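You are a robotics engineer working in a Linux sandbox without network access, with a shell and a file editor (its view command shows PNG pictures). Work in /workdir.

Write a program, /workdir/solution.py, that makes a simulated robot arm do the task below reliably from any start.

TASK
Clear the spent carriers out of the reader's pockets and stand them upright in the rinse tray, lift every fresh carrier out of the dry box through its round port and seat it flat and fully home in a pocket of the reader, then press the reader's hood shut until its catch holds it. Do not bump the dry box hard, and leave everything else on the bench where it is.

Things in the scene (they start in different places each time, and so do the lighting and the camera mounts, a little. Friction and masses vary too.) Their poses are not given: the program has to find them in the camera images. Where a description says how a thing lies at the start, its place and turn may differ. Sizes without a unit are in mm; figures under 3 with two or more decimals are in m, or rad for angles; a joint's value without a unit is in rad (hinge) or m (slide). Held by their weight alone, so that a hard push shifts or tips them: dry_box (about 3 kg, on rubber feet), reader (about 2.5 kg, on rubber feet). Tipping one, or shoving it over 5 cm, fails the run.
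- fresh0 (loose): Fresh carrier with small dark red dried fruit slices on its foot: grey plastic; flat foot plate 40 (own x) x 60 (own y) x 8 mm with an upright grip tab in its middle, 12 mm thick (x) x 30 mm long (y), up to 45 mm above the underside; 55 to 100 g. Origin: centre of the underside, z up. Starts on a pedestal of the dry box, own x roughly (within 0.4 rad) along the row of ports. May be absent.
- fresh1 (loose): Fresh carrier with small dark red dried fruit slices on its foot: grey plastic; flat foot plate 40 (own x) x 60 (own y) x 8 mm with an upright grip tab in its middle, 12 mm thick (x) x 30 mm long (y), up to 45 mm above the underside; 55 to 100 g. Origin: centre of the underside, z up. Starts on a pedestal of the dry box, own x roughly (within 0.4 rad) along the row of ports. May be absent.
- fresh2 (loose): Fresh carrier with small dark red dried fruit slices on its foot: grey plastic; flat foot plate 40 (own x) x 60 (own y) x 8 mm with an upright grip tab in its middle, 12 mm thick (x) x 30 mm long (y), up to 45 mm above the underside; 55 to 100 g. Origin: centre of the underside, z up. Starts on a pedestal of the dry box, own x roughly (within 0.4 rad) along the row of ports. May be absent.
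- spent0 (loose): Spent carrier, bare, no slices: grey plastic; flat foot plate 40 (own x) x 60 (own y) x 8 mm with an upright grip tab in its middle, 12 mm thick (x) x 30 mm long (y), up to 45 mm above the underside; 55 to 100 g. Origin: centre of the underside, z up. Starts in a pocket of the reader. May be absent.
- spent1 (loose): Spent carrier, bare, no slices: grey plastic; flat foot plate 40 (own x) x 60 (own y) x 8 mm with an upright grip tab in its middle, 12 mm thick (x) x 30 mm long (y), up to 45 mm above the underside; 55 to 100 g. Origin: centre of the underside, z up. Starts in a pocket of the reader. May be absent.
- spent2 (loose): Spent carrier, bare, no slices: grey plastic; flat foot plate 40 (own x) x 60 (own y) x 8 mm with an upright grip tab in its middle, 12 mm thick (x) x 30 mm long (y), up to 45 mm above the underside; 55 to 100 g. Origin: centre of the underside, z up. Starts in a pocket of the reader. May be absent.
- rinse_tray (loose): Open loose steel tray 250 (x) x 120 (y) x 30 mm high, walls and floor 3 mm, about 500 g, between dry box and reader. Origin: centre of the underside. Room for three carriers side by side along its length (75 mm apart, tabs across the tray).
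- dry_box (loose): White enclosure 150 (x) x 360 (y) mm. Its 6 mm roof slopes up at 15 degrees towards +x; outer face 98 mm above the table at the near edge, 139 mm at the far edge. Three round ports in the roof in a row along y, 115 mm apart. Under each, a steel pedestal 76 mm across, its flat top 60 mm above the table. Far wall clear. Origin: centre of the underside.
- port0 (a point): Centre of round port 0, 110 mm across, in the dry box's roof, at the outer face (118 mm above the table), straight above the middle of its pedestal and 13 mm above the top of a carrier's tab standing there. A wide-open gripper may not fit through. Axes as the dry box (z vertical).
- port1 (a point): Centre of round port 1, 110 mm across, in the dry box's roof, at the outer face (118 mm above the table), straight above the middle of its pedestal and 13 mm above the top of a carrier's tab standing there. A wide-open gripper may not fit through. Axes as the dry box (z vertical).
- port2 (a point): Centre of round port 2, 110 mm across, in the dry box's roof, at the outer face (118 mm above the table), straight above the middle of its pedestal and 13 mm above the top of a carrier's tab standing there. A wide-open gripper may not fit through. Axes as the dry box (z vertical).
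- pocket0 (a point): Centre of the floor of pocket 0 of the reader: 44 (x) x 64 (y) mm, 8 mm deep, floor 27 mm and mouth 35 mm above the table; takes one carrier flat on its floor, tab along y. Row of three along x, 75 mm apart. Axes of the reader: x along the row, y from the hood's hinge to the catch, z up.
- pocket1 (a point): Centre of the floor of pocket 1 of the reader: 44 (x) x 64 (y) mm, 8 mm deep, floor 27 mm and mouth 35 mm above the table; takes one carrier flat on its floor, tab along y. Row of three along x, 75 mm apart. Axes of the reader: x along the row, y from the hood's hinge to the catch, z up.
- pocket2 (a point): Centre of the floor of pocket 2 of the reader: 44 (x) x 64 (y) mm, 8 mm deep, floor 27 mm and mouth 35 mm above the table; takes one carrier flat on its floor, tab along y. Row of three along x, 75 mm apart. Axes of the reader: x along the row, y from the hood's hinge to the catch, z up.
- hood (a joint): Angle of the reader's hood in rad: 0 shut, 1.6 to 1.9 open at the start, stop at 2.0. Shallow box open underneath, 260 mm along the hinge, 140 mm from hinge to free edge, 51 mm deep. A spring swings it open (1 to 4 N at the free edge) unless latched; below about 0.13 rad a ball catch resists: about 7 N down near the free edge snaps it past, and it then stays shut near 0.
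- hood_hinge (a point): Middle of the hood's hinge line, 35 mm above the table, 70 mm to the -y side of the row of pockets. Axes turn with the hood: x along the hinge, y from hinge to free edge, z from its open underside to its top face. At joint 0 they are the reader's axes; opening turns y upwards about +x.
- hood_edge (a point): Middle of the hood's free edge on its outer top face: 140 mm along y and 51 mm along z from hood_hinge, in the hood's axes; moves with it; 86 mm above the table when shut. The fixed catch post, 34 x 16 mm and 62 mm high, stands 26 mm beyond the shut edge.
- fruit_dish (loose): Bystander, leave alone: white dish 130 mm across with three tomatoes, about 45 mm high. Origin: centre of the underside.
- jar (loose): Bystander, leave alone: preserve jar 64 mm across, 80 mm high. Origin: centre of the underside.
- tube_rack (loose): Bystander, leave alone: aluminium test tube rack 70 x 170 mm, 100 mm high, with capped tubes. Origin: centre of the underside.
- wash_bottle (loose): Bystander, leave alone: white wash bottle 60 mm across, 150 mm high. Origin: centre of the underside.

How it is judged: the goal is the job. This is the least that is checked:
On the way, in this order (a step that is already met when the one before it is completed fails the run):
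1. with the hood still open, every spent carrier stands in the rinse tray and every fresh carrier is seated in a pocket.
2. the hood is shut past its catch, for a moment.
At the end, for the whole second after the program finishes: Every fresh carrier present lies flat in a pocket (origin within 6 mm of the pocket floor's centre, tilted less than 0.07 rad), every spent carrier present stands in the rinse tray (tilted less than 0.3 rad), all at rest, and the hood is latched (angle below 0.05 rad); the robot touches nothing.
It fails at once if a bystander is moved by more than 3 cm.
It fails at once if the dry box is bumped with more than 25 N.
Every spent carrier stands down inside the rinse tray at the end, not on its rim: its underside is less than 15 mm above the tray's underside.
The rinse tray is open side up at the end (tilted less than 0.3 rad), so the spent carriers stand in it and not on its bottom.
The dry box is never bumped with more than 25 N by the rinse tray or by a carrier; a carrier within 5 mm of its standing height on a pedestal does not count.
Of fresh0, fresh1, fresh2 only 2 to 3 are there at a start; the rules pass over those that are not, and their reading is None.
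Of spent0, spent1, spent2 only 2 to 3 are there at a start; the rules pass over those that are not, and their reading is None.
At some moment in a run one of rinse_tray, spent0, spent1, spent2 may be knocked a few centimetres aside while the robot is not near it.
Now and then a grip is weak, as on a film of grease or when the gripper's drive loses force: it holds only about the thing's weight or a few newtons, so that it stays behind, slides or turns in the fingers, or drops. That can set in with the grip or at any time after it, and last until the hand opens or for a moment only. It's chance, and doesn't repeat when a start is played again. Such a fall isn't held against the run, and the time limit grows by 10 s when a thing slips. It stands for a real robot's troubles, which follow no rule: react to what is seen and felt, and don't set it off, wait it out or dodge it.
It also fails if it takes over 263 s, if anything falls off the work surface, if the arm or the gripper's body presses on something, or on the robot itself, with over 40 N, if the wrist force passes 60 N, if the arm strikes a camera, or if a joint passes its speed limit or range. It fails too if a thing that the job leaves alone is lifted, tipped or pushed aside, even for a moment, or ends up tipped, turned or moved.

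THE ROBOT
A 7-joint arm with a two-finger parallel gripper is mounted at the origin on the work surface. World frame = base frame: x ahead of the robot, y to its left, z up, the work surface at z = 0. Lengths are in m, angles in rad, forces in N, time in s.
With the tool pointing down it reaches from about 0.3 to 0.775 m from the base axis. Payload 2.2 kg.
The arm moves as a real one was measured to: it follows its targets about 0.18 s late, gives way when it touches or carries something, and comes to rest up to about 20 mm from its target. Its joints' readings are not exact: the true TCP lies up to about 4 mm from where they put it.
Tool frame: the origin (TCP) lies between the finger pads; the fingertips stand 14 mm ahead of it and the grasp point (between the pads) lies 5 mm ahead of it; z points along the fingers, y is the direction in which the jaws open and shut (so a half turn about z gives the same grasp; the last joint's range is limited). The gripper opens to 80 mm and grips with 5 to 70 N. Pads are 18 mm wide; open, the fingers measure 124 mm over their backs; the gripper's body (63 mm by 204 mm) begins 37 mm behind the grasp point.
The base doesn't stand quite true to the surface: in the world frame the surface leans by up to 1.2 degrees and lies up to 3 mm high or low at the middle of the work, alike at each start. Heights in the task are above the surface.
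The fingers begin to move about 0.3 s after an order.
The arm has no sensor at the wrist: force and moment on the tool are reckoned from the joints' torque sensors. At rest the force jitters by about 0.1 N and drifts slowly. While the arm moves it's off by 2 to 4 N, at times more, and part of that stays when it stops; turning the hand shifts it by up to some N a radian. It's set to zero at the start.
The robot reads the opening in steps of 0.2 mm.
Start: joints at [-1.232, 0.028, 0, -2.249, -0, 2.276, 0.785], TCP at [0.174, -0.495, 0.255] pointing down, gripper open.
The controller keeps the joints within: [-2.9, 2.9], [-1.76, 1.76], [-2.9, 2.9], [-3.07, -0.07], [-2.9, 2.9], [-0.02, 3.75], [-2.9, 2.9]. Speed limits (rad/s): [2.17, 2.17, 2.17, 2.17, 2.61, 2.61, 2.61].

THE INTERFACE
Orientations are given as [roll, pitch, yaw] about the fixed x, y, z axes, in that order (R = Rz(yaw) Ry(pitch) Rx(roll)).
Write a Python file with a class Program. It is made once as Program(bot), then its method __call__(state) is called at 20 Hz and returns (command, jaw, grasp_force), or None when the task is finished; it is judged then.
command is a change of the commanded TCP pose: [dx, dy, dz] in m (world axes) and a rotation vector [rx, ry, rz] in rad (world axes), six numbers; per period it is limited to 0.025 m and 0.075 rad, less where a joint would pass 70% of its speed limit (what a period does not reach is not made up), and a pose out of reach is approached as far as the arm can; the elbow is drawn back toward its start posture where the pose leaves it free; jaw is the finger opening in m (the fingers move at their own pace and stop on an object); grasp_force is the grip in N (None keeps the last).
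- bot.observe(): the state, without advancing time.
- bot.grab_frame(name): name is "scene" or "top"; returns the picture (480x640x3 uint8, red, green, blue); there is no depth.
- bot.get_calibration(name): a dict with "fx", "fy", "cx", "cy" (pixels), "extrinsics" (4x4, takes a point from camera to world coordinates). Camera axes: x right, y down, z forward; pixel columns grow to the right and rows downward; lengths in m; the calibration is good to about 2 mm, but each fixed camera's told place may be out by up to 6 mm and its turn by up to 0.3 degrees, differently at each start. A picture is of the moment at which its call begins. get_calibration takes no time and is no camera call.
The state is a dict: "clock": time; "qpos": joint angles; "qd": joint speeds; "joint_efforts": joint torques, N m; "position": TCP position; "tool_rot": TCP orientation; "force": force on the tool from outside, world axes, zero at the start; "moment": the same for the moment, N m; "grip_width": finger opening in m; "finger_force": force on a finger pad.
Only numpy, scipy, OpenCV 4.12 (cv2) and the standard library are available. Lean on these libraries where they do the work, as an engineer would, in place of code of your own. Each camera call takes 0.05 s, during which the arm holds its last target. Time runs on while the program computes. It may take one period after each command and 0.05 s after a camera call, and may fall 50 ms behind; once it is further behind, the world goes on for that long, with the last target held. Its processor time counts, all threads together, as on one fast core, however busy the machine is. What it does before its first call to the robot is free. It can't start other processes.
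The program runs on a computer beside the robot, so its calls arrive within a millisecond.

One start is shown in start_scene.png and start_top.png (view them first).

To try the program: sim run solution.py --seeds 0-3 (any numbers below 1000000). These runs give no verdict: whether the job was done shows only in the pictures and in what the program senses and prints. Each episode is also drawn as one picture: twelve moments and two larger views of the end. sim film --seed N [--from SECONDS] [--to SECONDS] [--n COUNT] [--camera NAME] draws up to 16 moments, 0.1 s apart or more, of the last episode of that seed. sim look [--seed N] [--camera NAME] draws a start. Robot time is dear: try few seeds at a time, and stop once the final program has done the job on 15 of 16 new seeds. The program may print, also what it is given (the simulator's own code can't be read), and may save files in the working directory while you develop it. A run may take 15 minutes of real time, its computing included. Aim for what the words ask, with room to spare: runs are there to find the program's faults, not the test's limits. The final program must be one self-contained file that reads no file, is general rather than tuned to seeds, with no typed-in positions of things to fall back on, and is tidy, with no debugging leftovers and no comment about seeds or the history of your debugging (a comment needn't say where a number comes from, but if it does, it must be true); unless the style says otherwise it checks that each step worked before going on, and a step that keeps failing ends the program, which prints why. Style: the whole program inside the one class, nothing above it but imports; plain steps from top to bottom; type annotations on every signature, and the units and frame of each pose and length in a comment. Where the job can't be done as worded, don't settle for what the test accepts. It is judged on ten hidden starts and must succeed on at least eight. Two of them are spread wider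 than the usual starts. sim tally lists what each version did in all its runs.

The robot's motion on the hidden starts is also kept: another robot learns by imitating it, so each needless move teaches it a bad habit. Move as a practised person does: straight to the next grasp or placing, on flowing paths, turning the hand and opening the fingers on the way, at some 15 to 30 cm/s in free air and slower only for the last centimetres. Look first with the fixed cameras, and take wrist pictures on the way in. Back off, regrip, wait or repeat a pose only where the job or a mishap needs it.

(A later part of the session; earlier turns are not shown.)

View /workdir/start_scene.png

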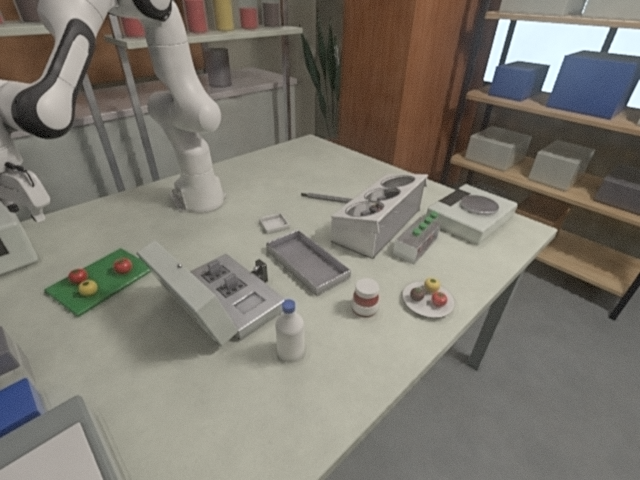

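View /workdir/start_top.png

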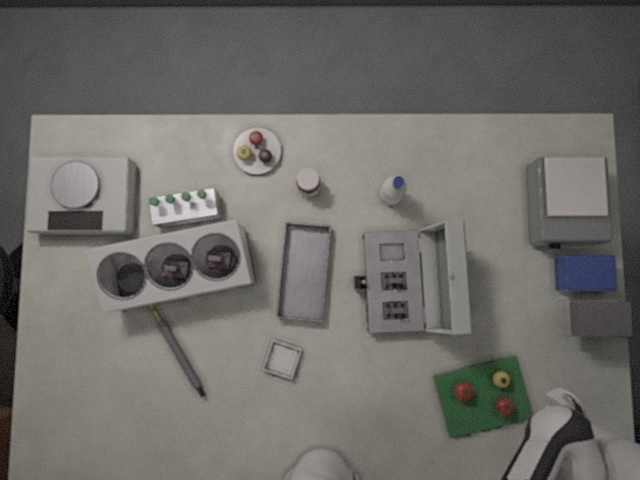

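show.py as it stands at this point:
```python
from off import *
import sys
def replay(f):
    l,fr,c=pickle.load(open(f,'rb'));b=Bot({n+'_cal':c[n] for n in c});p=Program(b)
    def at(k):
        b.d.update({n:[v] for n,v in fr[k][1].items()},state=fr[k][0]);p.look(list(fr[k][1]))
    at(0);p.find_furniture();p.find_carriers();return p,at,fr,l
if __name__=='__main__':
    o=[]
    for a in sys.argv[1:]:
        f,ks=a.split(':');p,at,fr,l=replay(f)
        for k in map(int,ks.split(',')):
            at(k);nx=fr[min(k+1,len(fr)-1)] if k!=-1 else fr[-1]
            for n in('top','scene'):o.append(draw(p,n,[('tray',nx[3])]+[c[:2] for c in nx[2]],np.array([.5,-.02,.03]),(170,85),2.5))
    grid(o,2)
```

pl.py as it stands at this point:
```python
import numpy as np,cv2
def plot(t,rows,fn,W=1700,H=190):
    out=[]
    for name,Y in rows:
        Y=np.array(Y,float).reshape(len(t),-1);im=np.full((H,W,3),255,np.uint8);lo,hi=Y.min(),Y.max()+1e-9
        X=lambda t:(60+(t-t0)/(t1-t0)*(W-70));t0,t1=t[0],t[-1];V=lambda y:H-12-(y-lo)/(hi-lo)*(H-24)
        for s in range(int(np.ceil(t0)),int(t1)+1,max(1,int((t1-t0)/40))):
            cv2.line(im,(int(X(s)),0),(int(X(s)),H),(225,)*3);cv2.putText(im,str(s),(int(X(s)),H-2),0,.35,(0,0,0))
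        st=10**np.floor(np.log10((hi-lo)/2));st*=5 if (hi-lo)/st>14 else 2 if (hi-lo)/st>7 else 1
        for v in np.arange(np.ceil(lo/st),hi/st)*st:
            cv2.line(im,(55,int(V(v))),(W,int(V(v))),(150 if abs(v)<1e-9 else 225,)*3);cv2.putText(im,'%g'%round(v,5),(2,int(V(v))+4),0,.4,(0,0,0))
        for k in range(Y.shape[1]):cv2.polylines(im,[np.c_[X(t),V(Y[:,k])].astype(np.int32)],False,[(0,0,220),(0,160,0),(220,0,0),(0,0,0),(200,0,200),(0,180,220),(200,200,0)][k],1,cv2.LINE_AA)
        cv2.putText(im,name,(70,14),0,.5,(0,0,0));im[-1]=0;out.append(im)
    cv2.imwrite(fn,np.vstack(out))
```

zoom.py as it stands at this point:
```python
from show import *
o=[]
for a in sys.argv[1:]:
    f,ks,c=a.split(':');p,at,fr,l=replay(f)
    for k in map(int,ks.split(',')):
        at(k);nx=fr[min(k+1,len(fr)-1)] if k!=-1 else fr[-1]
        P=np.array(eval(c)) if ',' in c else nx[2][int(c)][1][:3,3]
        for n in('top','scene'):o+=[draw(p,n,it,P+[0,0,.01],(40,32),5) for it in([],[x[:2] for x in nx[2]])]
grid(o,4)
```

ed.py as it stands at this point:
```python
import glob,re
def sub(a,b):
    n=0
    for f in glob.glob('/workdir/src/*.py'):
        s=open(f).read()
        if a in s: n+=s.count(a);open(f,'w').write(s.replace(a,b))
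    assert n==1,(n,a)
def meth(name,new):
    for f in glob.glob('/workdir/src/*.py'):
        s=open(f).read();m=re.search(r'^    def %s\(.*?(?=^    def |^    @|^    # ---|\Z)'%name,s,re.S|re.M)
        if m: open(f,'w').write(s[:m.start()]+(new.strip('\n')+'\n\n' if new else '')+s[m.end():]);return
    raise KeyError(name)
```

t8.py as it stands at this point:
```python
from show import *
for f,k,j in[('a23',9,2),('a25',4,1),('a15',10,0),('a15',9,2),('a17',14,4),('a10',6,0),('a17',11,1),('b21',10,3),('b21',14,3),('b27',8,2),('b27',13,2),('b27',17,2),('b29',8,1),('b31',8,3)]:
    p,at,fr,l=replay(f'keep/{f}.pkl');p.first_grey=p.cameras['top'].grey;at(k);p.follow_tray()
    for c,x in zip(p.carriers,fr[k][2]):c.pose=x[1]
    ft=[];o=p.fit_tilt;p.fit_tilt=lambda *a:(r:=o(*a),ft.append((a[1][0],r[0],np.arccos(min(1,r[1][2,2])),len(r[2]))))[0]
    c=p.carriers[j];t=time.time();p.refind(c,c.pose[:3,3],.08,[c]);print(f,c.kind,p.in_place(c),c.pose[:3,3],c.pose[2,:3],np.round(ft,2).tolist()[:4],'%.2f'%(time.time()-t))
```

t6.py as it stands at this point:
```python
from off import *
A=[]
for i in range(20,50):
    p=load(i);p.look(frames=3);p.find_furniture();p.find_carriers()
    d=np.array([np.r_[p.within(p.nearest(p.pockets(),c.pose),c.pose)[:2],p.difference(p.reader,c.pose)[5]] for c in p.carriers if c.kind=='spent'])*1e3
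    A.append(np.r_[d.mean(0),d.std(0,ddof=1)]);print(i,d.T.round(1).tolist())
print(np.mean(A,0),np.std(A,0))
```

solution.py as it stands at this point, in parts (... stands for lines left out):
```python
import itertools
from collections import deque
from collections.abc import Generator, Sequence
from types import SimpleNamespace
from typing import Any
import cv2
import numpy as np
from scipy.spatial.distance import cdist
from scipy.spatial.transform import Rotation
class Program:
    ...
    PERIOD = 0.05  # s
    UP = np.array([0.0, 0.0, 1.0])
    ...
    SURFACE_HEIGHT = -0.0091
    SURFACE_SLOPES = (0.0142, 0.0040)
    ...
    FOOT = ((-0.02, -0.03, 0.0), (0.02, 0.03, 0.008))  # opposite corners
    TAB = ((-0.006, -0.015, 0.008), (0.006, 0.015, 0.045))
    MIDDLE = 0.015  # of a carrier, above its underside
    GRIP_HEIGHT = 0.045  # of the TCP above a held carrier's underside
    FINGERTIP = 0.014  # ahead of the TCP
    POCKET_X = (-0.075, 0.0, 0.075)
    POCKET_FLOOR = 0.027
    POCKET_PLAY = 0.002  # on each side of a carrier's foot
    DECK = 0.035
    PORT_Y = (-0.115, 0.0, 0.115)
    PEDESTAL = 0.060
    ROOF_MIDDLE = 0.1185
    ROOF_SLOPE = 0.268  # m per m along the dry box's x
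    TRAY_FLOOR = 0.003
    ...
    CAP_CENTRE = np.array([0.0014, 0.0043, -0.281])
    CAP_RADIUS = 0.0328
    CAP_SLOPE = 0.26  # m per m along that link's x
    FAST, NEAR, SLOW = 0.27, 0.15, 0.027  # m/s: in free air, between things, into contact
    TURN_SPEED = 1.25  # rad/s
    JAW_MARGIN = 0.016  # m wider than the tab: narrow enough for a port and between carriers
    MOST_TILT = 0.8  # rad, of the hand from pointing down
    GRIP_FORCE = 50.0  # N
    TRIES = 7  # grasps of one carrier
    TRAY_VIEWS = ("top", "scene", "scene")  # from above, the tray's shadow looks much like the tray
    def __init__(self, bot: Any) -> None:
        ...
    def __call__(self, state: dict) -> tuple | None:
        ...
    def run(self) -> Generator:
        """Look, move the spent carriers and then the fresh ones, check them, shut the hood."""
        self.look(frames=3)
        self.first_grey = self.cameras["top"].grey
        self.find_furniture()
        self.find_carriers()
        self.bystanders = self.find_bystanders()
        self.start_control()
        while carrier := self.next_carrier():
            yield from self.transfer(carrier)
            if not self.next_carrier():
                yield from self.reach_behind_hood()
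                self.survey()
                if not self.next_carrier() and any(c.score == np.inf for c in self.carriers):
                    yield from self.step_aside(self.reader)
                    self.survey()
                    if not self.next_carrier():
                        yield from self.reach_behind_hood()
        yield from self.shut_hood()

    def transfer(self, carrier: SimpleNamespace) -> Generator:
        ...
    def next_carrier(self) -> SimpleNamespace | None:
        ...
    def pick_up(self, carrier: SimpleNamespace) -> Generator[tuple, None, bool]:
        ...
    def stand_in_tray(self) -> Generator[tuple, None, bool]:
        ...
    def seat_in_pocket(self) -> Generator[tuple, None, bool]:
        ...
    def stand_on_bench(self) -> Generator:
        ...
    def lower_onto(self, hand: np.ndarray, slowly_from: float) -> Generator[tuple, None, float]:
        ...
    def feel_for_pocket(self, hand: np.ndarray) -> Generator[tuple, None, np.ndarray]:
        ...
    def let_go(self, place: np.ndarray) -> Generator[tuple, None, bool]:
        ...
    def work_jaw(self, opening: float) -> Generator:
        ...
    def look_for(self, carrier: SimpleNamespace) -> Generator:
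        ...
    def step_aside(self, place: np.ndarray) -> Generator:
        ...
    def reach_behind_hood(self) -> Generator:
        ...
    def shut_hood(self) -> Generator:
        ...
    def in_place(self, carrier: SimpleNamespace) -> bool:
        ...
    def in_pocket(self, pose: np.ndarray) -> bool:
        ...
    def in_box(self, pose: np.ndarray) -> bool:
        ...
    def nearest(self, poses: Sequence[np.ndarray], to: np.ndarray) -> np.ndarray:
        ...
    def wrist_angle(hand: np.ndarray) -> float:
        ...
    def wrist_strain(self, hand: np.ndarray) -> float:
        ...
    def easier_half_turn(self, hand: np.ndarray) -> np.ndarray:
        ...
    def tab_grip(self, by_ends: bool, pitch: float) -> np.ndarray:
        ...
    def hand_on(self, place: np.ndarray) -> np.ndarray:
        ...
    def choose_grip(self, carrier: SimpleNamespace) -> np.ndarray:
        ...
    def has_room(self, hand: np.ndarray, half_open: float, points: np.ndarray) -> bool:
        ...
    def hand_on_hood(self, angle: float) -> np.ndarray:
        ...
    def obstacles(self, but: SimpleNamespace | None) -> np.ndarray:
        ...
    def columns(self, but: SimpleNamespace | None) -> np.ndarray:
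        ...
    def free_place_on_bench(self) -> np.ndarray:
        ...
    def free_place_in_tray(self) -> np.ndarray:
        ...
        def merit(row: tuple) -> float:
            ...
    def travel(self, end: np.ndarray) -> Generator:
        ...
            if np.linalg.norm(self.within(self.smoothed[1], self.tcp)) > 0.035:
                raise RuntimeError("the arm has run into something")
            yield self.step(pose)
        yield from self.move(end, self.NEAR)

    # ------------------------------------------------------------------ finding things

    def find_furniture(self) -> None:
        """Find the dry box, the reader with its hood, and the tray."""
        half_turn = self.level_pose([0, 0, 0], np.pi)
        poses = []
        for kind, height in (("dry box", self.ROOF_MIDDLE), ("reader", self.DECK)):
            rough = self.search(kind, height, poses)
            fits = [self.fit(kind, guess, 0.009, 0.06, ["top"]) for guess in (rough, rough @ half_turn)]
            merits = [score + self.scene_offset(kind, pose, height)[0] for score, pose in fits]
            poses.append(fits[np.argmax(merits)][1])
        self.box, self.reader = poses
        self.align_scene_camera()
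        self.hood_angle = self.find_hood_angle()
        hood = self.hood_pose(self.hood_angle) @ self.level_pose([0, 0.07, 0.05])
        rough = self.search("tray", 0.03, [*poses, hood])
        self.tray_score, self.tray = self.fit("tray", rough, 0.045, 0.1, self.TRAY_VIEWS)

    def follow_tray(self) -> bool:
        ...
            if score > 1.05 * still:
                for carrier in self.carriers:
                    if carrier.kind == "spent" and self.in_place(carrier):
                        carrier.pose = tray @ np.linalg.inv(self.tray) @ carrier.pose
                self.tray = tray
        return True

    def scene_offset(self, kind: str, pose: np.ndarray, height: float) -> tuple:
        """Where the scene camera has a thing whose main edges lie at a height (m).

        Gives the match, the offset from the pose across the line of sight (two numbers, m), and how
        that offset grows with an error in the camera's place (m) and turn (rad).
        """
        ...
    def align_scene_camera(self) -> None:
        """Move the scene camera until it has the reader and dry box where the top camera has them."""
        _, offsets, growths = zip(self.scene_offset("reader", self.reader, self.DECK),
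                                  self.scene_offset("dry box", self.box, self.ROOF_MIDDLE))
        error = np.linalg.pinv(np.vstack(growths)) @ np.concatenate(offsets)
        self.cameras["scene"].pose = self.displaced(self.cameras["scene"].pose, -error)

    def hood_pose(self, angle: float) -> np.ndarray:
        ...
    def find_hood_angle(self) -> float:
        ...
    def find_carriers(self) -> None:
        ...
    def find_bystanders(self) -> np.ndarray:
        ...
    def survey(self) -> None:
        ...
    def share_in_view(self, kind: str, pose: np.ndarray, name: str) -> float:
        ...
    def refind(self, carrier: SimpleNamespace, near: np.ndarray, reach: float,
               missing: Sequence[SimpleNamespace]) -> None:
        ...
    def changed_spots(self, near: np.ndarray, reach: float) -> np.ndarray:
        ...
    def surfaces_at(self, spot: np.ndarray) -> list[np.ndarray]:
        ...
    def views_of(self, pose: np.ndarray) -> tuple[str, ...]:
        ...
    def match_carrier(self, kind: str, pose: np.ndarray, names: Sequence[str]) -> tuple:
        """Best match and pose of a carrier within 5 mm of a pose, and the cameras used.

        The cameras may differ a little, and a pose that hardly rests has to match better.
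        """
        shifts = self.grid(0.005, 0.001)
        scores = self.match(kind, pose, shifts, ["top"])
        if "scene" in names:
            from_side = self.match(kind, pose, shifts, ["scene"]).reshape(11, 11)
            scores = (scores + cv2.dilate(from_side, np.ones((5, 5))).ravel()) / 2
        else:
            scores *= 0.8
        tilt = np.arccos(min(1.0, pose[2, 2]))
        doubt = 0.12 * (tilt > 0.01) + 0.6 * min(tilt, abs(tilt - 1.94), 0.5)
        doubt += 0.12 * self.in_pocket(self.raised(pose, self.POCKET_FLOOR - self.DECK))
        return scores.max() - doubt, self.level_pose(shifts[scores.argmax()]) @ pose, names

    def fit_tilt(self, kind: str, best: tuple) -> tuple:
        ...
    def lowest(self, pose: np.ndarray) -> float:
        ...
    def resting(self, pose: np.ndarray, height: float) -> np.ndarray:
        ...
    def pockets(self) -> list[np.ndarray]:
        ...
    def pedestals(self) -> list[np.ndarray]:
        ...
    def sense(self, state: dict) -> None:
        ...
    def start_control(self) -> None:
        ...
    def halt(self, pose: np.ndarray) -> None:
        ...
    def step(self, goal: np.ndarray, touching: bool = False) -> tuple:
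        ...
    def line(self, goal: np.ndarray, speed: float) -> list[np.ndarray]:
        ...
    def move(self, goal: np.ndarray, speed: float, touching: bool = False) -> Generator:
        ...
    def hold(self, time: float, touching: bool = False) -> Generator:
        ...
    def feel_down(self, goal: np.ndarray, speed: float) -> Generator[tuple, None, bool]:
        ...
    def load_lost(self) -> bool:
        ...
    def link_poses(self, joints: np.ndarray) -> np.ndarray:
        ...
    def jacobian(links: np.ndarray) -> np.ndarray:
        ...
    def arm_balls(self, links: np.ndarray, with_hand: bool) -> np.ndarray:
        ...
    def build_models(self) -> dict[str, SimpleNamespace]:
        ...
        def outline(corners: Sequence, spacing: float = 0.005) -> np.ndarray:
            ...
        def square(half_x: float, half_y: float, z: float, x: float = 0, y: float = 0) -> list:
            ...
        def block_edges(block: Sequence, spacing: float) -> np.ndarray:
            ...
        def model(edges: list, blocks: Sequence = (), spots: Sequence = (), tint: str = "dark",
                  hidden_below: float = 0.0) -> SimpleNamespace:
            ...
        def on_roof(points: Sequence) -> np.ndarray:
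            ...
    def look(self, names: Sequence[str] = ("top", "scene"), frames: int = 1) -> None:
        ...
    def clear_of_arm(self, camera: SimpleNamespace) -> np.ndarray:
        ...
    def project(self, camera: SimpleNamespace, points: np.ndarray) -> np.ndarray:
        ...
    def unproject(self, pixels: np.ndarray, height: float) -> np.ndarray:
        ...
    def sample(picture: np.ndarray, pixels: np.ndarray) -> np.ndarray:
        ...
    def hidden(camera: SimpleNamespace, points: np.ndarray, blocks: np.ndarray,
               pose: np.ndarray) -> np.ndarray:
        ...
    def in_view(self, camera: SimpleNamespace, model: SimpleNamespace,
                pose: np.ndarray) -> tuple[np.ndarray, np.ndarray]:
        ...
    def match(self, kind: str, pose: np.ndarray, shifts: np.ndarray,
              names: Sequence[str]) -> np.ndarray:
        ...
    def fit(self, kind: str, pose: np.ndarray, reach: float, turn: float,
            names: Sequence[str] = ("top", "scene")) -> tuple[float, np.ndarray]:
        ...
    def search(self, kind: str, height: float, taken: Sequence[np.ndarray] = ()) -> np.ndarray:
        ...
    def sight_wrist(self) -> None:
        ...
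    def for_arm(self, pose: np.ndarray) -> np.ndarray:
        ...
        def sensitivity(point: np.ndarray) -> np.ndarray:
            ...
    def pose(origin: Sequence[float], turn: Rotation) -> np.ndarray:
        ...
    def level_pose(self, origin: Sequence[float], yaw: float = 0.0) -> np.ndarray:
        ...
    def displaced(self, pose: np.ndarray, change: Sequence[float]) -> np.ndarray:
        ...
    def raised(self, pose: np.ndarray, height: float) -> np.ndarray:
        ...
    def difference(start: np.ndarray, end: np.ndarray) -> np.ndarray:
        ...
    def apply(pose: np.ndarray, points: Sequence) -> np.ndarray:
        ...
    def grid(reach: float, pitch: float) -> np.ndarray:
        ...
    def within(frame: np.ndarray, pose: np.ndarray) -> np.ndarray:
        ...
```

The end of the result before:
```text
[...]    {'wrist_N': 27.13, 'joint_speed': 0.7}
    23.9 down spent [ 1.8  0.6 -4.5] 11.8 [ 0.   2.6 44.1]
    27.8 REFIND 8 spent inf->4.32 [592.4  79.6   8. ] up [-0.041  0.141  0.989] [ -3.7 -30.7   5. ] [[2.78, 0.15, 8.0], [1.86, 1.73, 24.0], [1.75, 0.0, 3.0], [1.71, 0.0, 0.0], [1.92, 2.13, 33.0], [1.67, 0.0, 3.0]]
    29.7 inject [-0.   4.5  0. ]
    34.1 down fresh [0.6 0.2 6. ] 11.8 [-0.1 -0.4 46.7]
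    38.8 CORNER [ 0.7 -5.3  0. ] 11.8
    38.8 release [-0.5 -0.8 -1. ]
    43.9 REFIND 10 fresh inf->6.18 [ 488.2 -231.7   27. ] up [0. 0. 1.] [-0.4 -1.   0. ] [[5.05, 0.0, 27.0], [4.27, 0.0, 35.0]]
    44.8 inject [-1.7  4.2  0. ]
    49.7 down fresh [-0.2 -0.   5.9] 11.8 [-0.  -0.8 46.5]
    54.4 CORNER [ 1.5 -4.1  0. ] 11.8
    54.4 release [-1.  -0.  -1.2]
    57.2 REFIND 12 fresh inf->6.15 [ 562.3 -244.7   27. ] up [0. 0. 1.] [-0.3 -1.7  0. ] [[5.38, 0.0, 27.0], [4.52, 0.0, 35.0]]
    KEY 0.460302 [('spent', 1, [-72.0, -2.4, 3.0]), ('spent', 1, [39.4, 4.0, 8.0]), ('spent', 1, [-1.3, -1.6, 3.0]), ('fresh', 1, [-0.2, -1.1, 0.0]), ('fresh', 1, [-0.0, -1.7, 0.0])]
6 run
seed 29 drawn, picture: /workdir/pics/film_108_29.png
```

```bash
cd /workdir; for i in $(seq 24 29); do cp data/r$i.pkl keep/c$i.pkl; done; cat > plc.py <<'E'
from show import *
from pl import plot
o=[]
for a in sys.argv[1:]:
    f,t0=a.split(':');t0=float(t0);p,at,fr,l=replay(f)
    for k in range(1,7):at(k);p.sight_wrist()
    l=[x for x in l if t0-1<x['clock']<t0+5.2];T=[]
    for x in l:p.sense(x);T.append(p.tcp)
    pk=p.for_arm(p.nearest(p.pockets(),T[-1]));P=np.array([p.within(pk,t@p.level_pose([0,0,.045])) for t in T])*1e3
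    F=np.array([x['force'] for x in l])@pk[:3,:3];F-=F[8:14].mean(0)
    plot([x['clock'] for x in l],[(a,np.clip(P,-12,16)),('F',F),('tilt',[-t[:3,2]@pk[:3,:2] for t in T])],'p.png',W=850,H=260);o.append(cv2.imread('p.png'))
grid(o,2,'p.png')
E
python3 plc.py keep/c24.pkl:52.9 keep/c28.pkl:39.4 keep/c27.pkl:38.8 keep/c27.pkl:23.3; python3 zoom.py keep/c27.pkl:13,17,21:.43,-.365,.03 keep/c25.pkl:8,15:.42,-.3,.03
```

View /workdir/p.png

View /workdir/z.png

```text
Traceback (most recent call last):
  File "/workdir/plc.py", line 11, in <module>
    plot([x['clock'] for x in l],[(a,np.clip(P,-12,16)),('F',F),('tilt',[-t[:3,2]@pk[:3,:2] for t in T])],'p.png',W=850,H=260);o.append(cv2.imread('p.png'))
    ~~~~^^^^^^^^^^^^^^^^^^^^^^^^^^^^^^^^^^^^^^^^^^^^^^^^^^^^^^^^^^^^^^^^^^^^^^^^^^^^^^^^^^^^^^^^^^^^^^^^^^^^^^^^^^^^^^^^^^^^^^
  File "/workdir/pl.py", line 12, in plot
    for k in range(Y.shape[1]):cv2.polylines(im,[np.c_[X(t),V(Y[:,k])].astype(np.int32)],False,[(0,0,220),(0,160,0),(220,0,0),(0,0,0),(200,0,200),(0,180,220),(200,200,0)][k],1,cv2.LINE_AA)
                                                       ~^^^
  File "/workdir/pl.py", line 6, in <lambda>
    X=lambda t:(60+(t-t0)/(t1-t0)*(W-70));t0,t1=t[0],t[-1];V=lambda y:H-12-(y-lo)/(hi-lo)*(H-24)
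                    ~^~~
TypeError: unsupported operand type(s) for -: 'list' and 'float'
```

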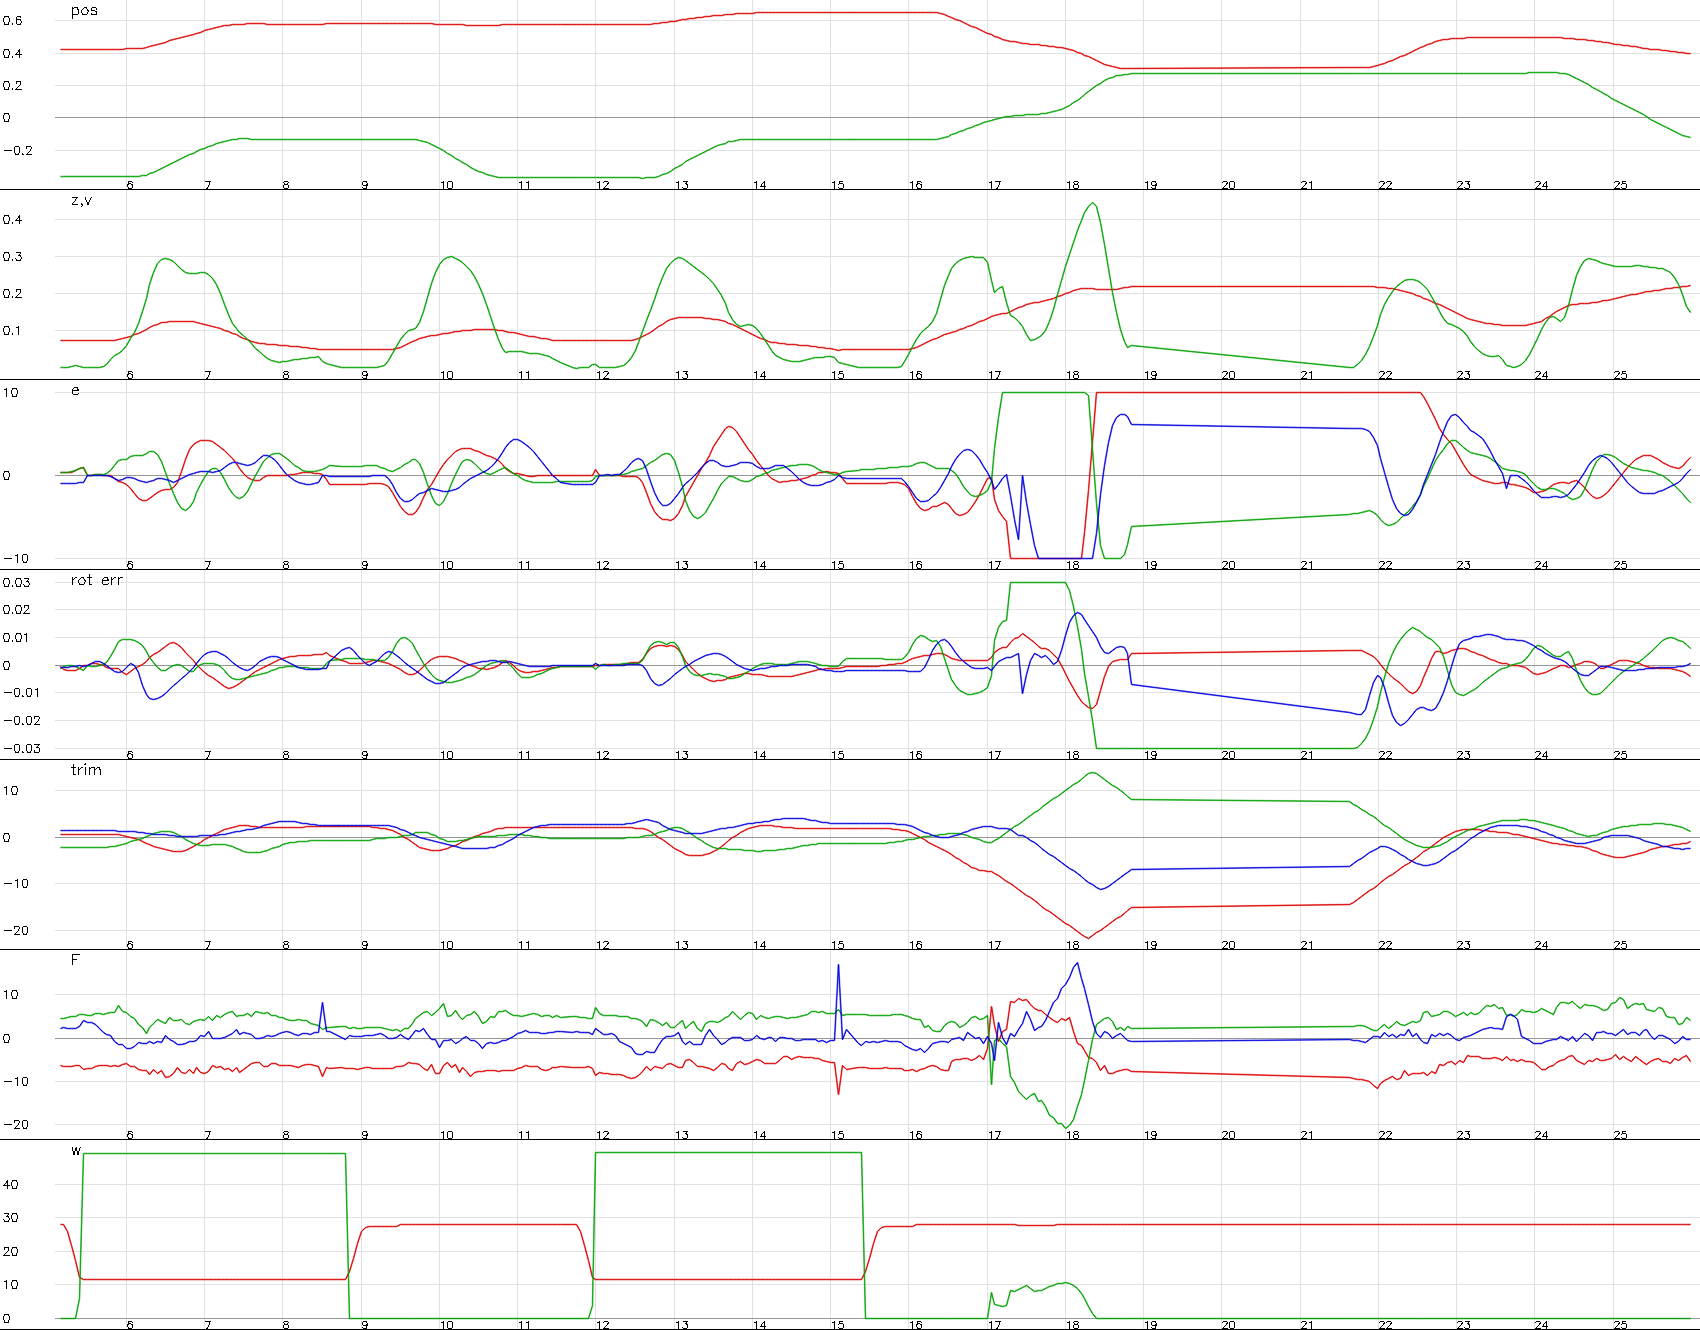

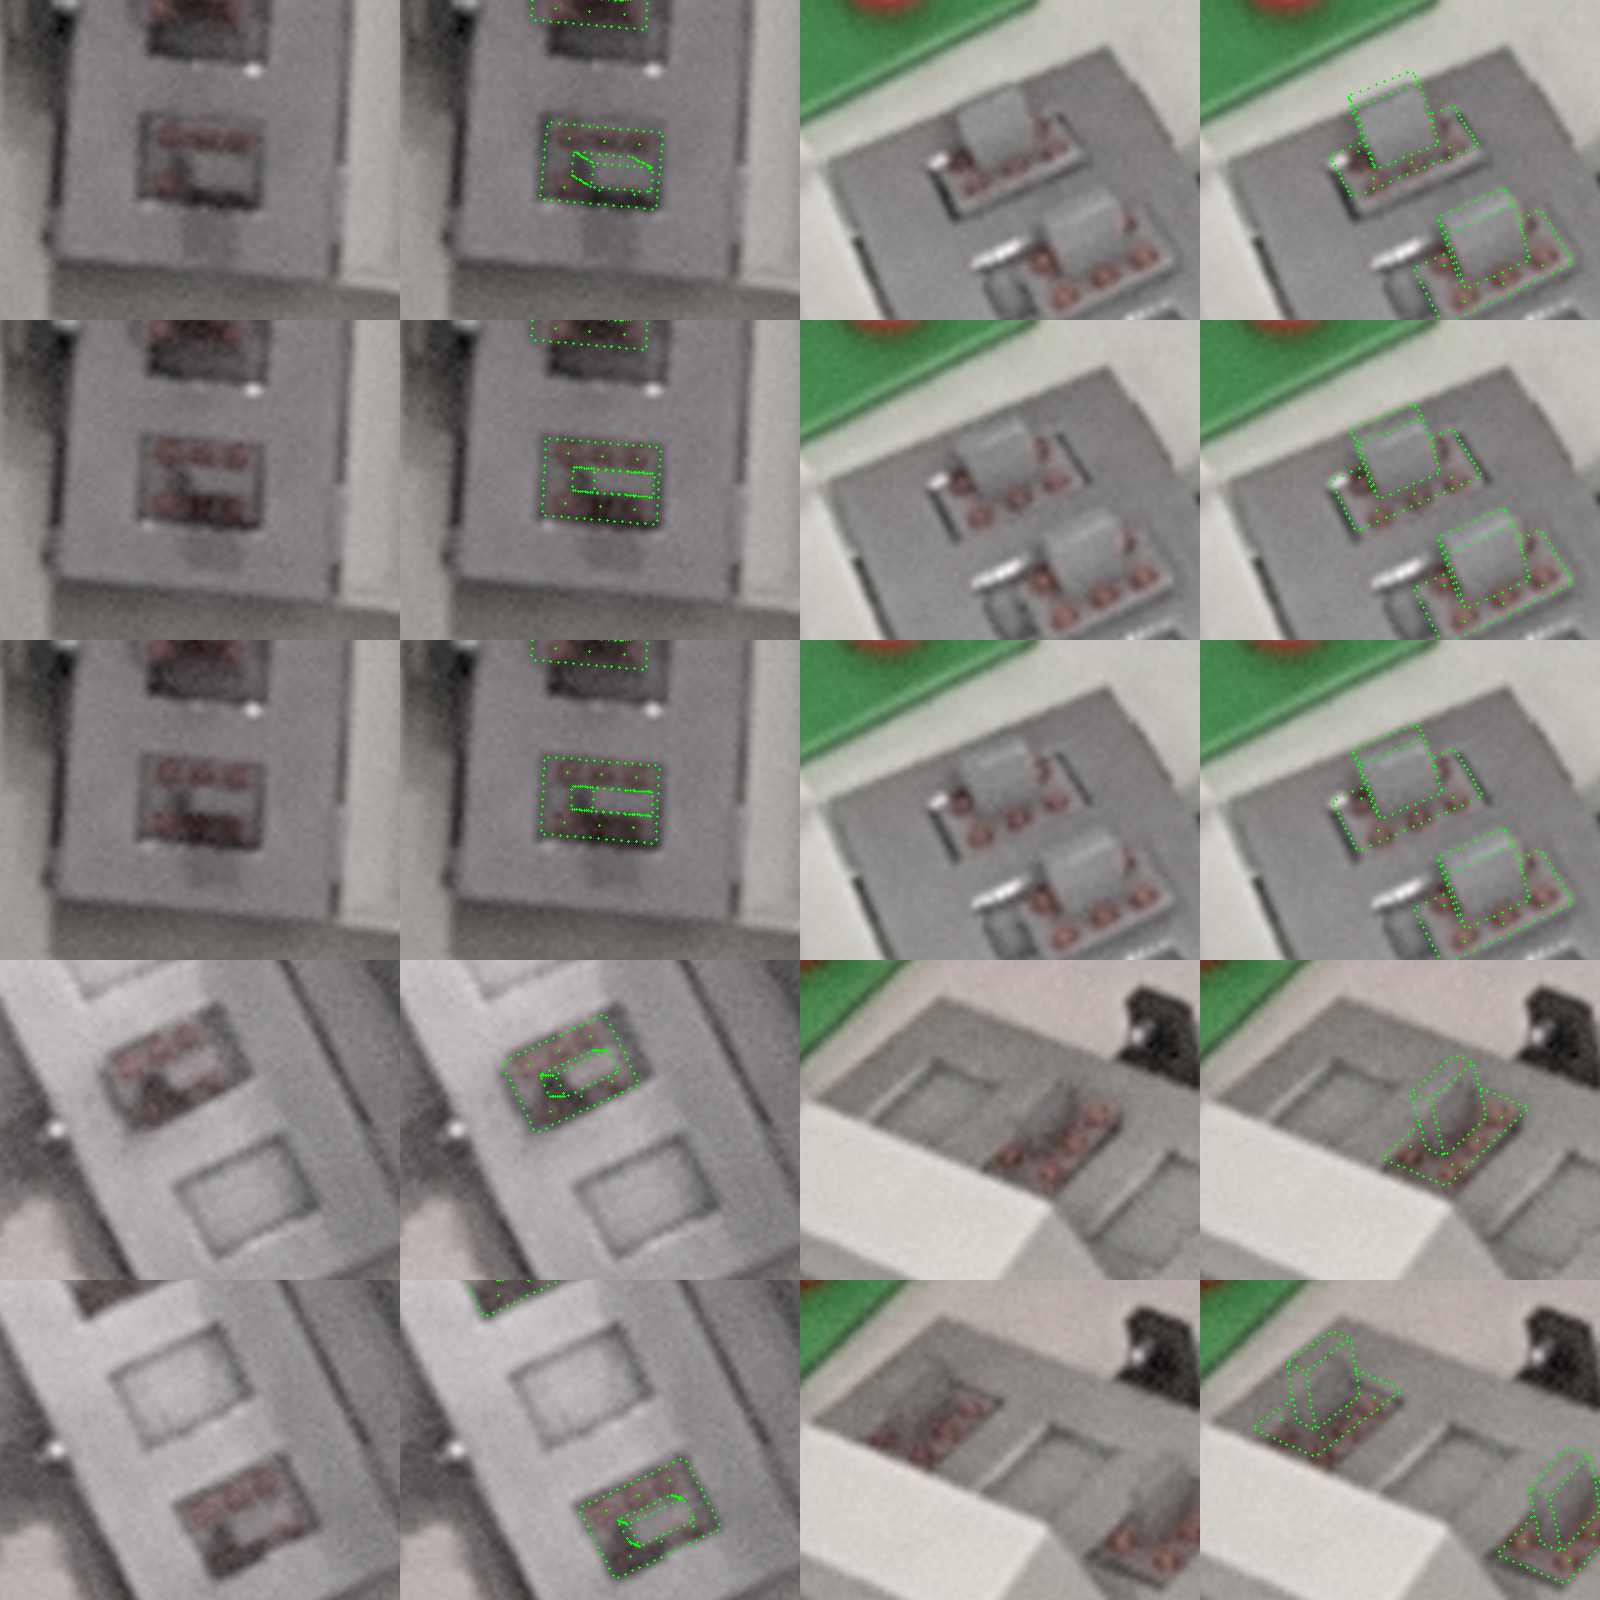

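```bash
cd /workdir; python3 - <<'E'
from ed import *
sub('''        doubt += 0.12 * self.in_pocket(self.raised(pose, self.POCKET_FLOOR - self.DECK))
''','''        over_pocket = (abs(self.within(self.nearest(self.pockets(), pose), pose)[:2]) < 0.0045).all()
        if over_pocket and self.lowest(pose) > self.DECK - 0.001:
            doubt += 0.6
''')
meth('scene_offset','''
    def scene_offset(self, things: Sequence[tuple], height: float) -> tuple:
        """Where the scene camera has a group of things (kind, pose) seen at a height (m).

        Gives the match, the offset across the line of sight (two numbers, m), and how that offset
        grows with an error in the camera's place (m) and turn (rad).
        """
        ray = things[0][1][:3, 3] + height * self.UP - self.cameras["scene"].pose[:3, 3]
        across = np.linalg.svd(ray[None])[2][1:]
        offsets = self.grid(0.021, 0.0007)[:, :2]
        scores = sum(self.match(kind, pose, offsets @ across, ["scene"]) for kind, pose in things)
        growth = across @ np.hstack([np.eye(3), np.cross(ray, np.eye(3))])
        return scores.max(), offsets[scores.argmax()], growth
''')
sub("self.scene_offset(kind, pose, height)","self.scene_offset([(kind, pose)], height)")
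sub('''        _, offsets, growths = zip(self.scene_offset("reader", self.reader, self.DECK),
                                  self.scene_offset("dry box", self.box, self.ROOF_MIDDLE))''','''        spent = [(c.kind, c.pose) for c in self.carriers if c.kind == "spent"]
        _, offsets, growths = zip(self.scene_offset([("reader", self.reader), *spent], self.DECK),
                                  self.scene_offset([("dry box", self.box)], self.ROOF_MIDDLE))''')
sub("        self.find_furniture()\n        self.find_carriers()\n","        self.find_things()\n")
sub("        self.align_scene_camera()\n","        self.find_carriers()\n        self.align_scene_camera()\n")
sub('''find_furniture(self) -> None:
        """Find the dry box, the reader with its hood, and the tray."""''','''find_things(self) -> None:
        """Find the dry box, the reader, the carriers in them, the hood and the tray."""''')
E
sed -i 's/p.find_furniture();p.find_carriers()/p.find_things()/' show.py t6.py t7.py; sed -i 's/    out=\[\]/    out=[];t=np.array(t)/' pl.py
sed -i "s/^for f,k,j in\[.*/for f,k,j in[('a15',9,2),('a17',14,4),('b21',10,3),('b21',14,3),('b27',8,2),('b27',13,2),('b27',17,2),('b31',8,3),('c27',13,3),('c27',17,3),('c27',21,3),('c25',8,2),('c25',8,3),('c25',15,2),('c25',15,3),('c26',14,3),('c28',11,3)]:/" t8.py; python3 t8.py
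python3 plc.py keep/c24.pkl:52.9 keep/c28.pkl:39.4 keep/c27.pkl:38.8 keep/c27.pkl:23.3
```

View /workdir/p.png

```text
a15 fresh False [ 0.523 -0.245  0.037] [ 0.099 -0.016  0.995] [[2.86, 3.12, 0.14, 2.0], [2.48, 3.19, 0.1, 2.0]] 0.16
a17 fresh False [ 0.471 -0.376  0.03 ] [0.151 0.011 0.988] [[3.87, 4.26, 0.15, 2.0], [3.5, 3.5, 0.0, 2.0]] 0.16
b21 fresh False [ 0.471 -0.161  0.033] [-0.045 -0.163  0.986] [[3.7, 3.81, 0.17, 1.0], [3.11, 3.22, 0.17, 1.0]] 0.10
b21 fresh False [ 0.469 -0.148  0.035] [0. 0. 1.] [[3.6, 3.6, 0.0, 1.0], [3.57, 3.57, 0.0, 1.0]] 0.09
b27 fresh True [ 0.43  -0.365  0.027] [0. 0. 1.] [[4.82, 4.82, 0.0, 2.0], [3.59, 3.59, 0.0, 2.0]] 0.16
b27 fresh False [ 0.43  -0.371  0.035] [0. 0. 1.] [[4.34, 4.34, 0.0, 2.0], [4.34, 4.34, 0.0, 2.0]] 0.16
b27 fresh False [ 0.429 -0.369  0.027] [0. 0. 1.] [[4.32, 4.32, 0.0, 2.0], [3.72, 3.72, 0.0, 2.0]] 0.16
b31 fresh True [ 0.479 -0.319  0.027] [0. 0. 1.] [[3.32, 3.32, 0.0, 2.0], [2.46, 2.5, 0.03, 2.0]] 0.17
c27 fresh False [ 0.428 -0.365  0.03 ] [0.129 0.01  0.992] [[3.71, 3.74, 0.13, 2.0], [3.1, 3.1, 0.0, 2.0]] 0.16
c27 fresh True [ 0.429 -0.365  0.027] [0. 0. 1.] [[4.64, 4.64, 0.0, 2.0], [3.49, 3.49, 0.0, 2.0]] 0.16
c27 fresh True [ 0.429 -0.364  0.027] [0. 0. 1.] [[4.71, 4.71, 0.0, 2.0], [3.5, 3.5, 0.0, 2.0]] 0.16
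c25 fresh False [ 0.445 -0.284  0.035] [0. 0. 1.] [[3.14, 3.14, 0.0, 1.0], [3.12, 3.12, 0.0, 1.0]] 0.09
Traceback (most recent call last):
  File "/workdir/t8.py", line 6, in <module>
    c=p.carriers[j];t=time.time();p.refind(c,c.pose[:3,3],.08,[c]);print(f,c.kind,p.in_place(c),c.pose[:3,3],c.pose[2,:3],np.round(ft,2).tolist()[:4],'%.2f'%(time.time()-t))
                                  ~~~~~~~~^^^^^^^^^^^^^^^^^^^^^^^^
  File "/workdir/solution.py", line 634, in refind
    raise RuntimeError(f"a {carrier.kind} carrier has gone where the cameras cannot see it")
RuntimeError: a fresh carrier has gone where the cameras cannot see it
```

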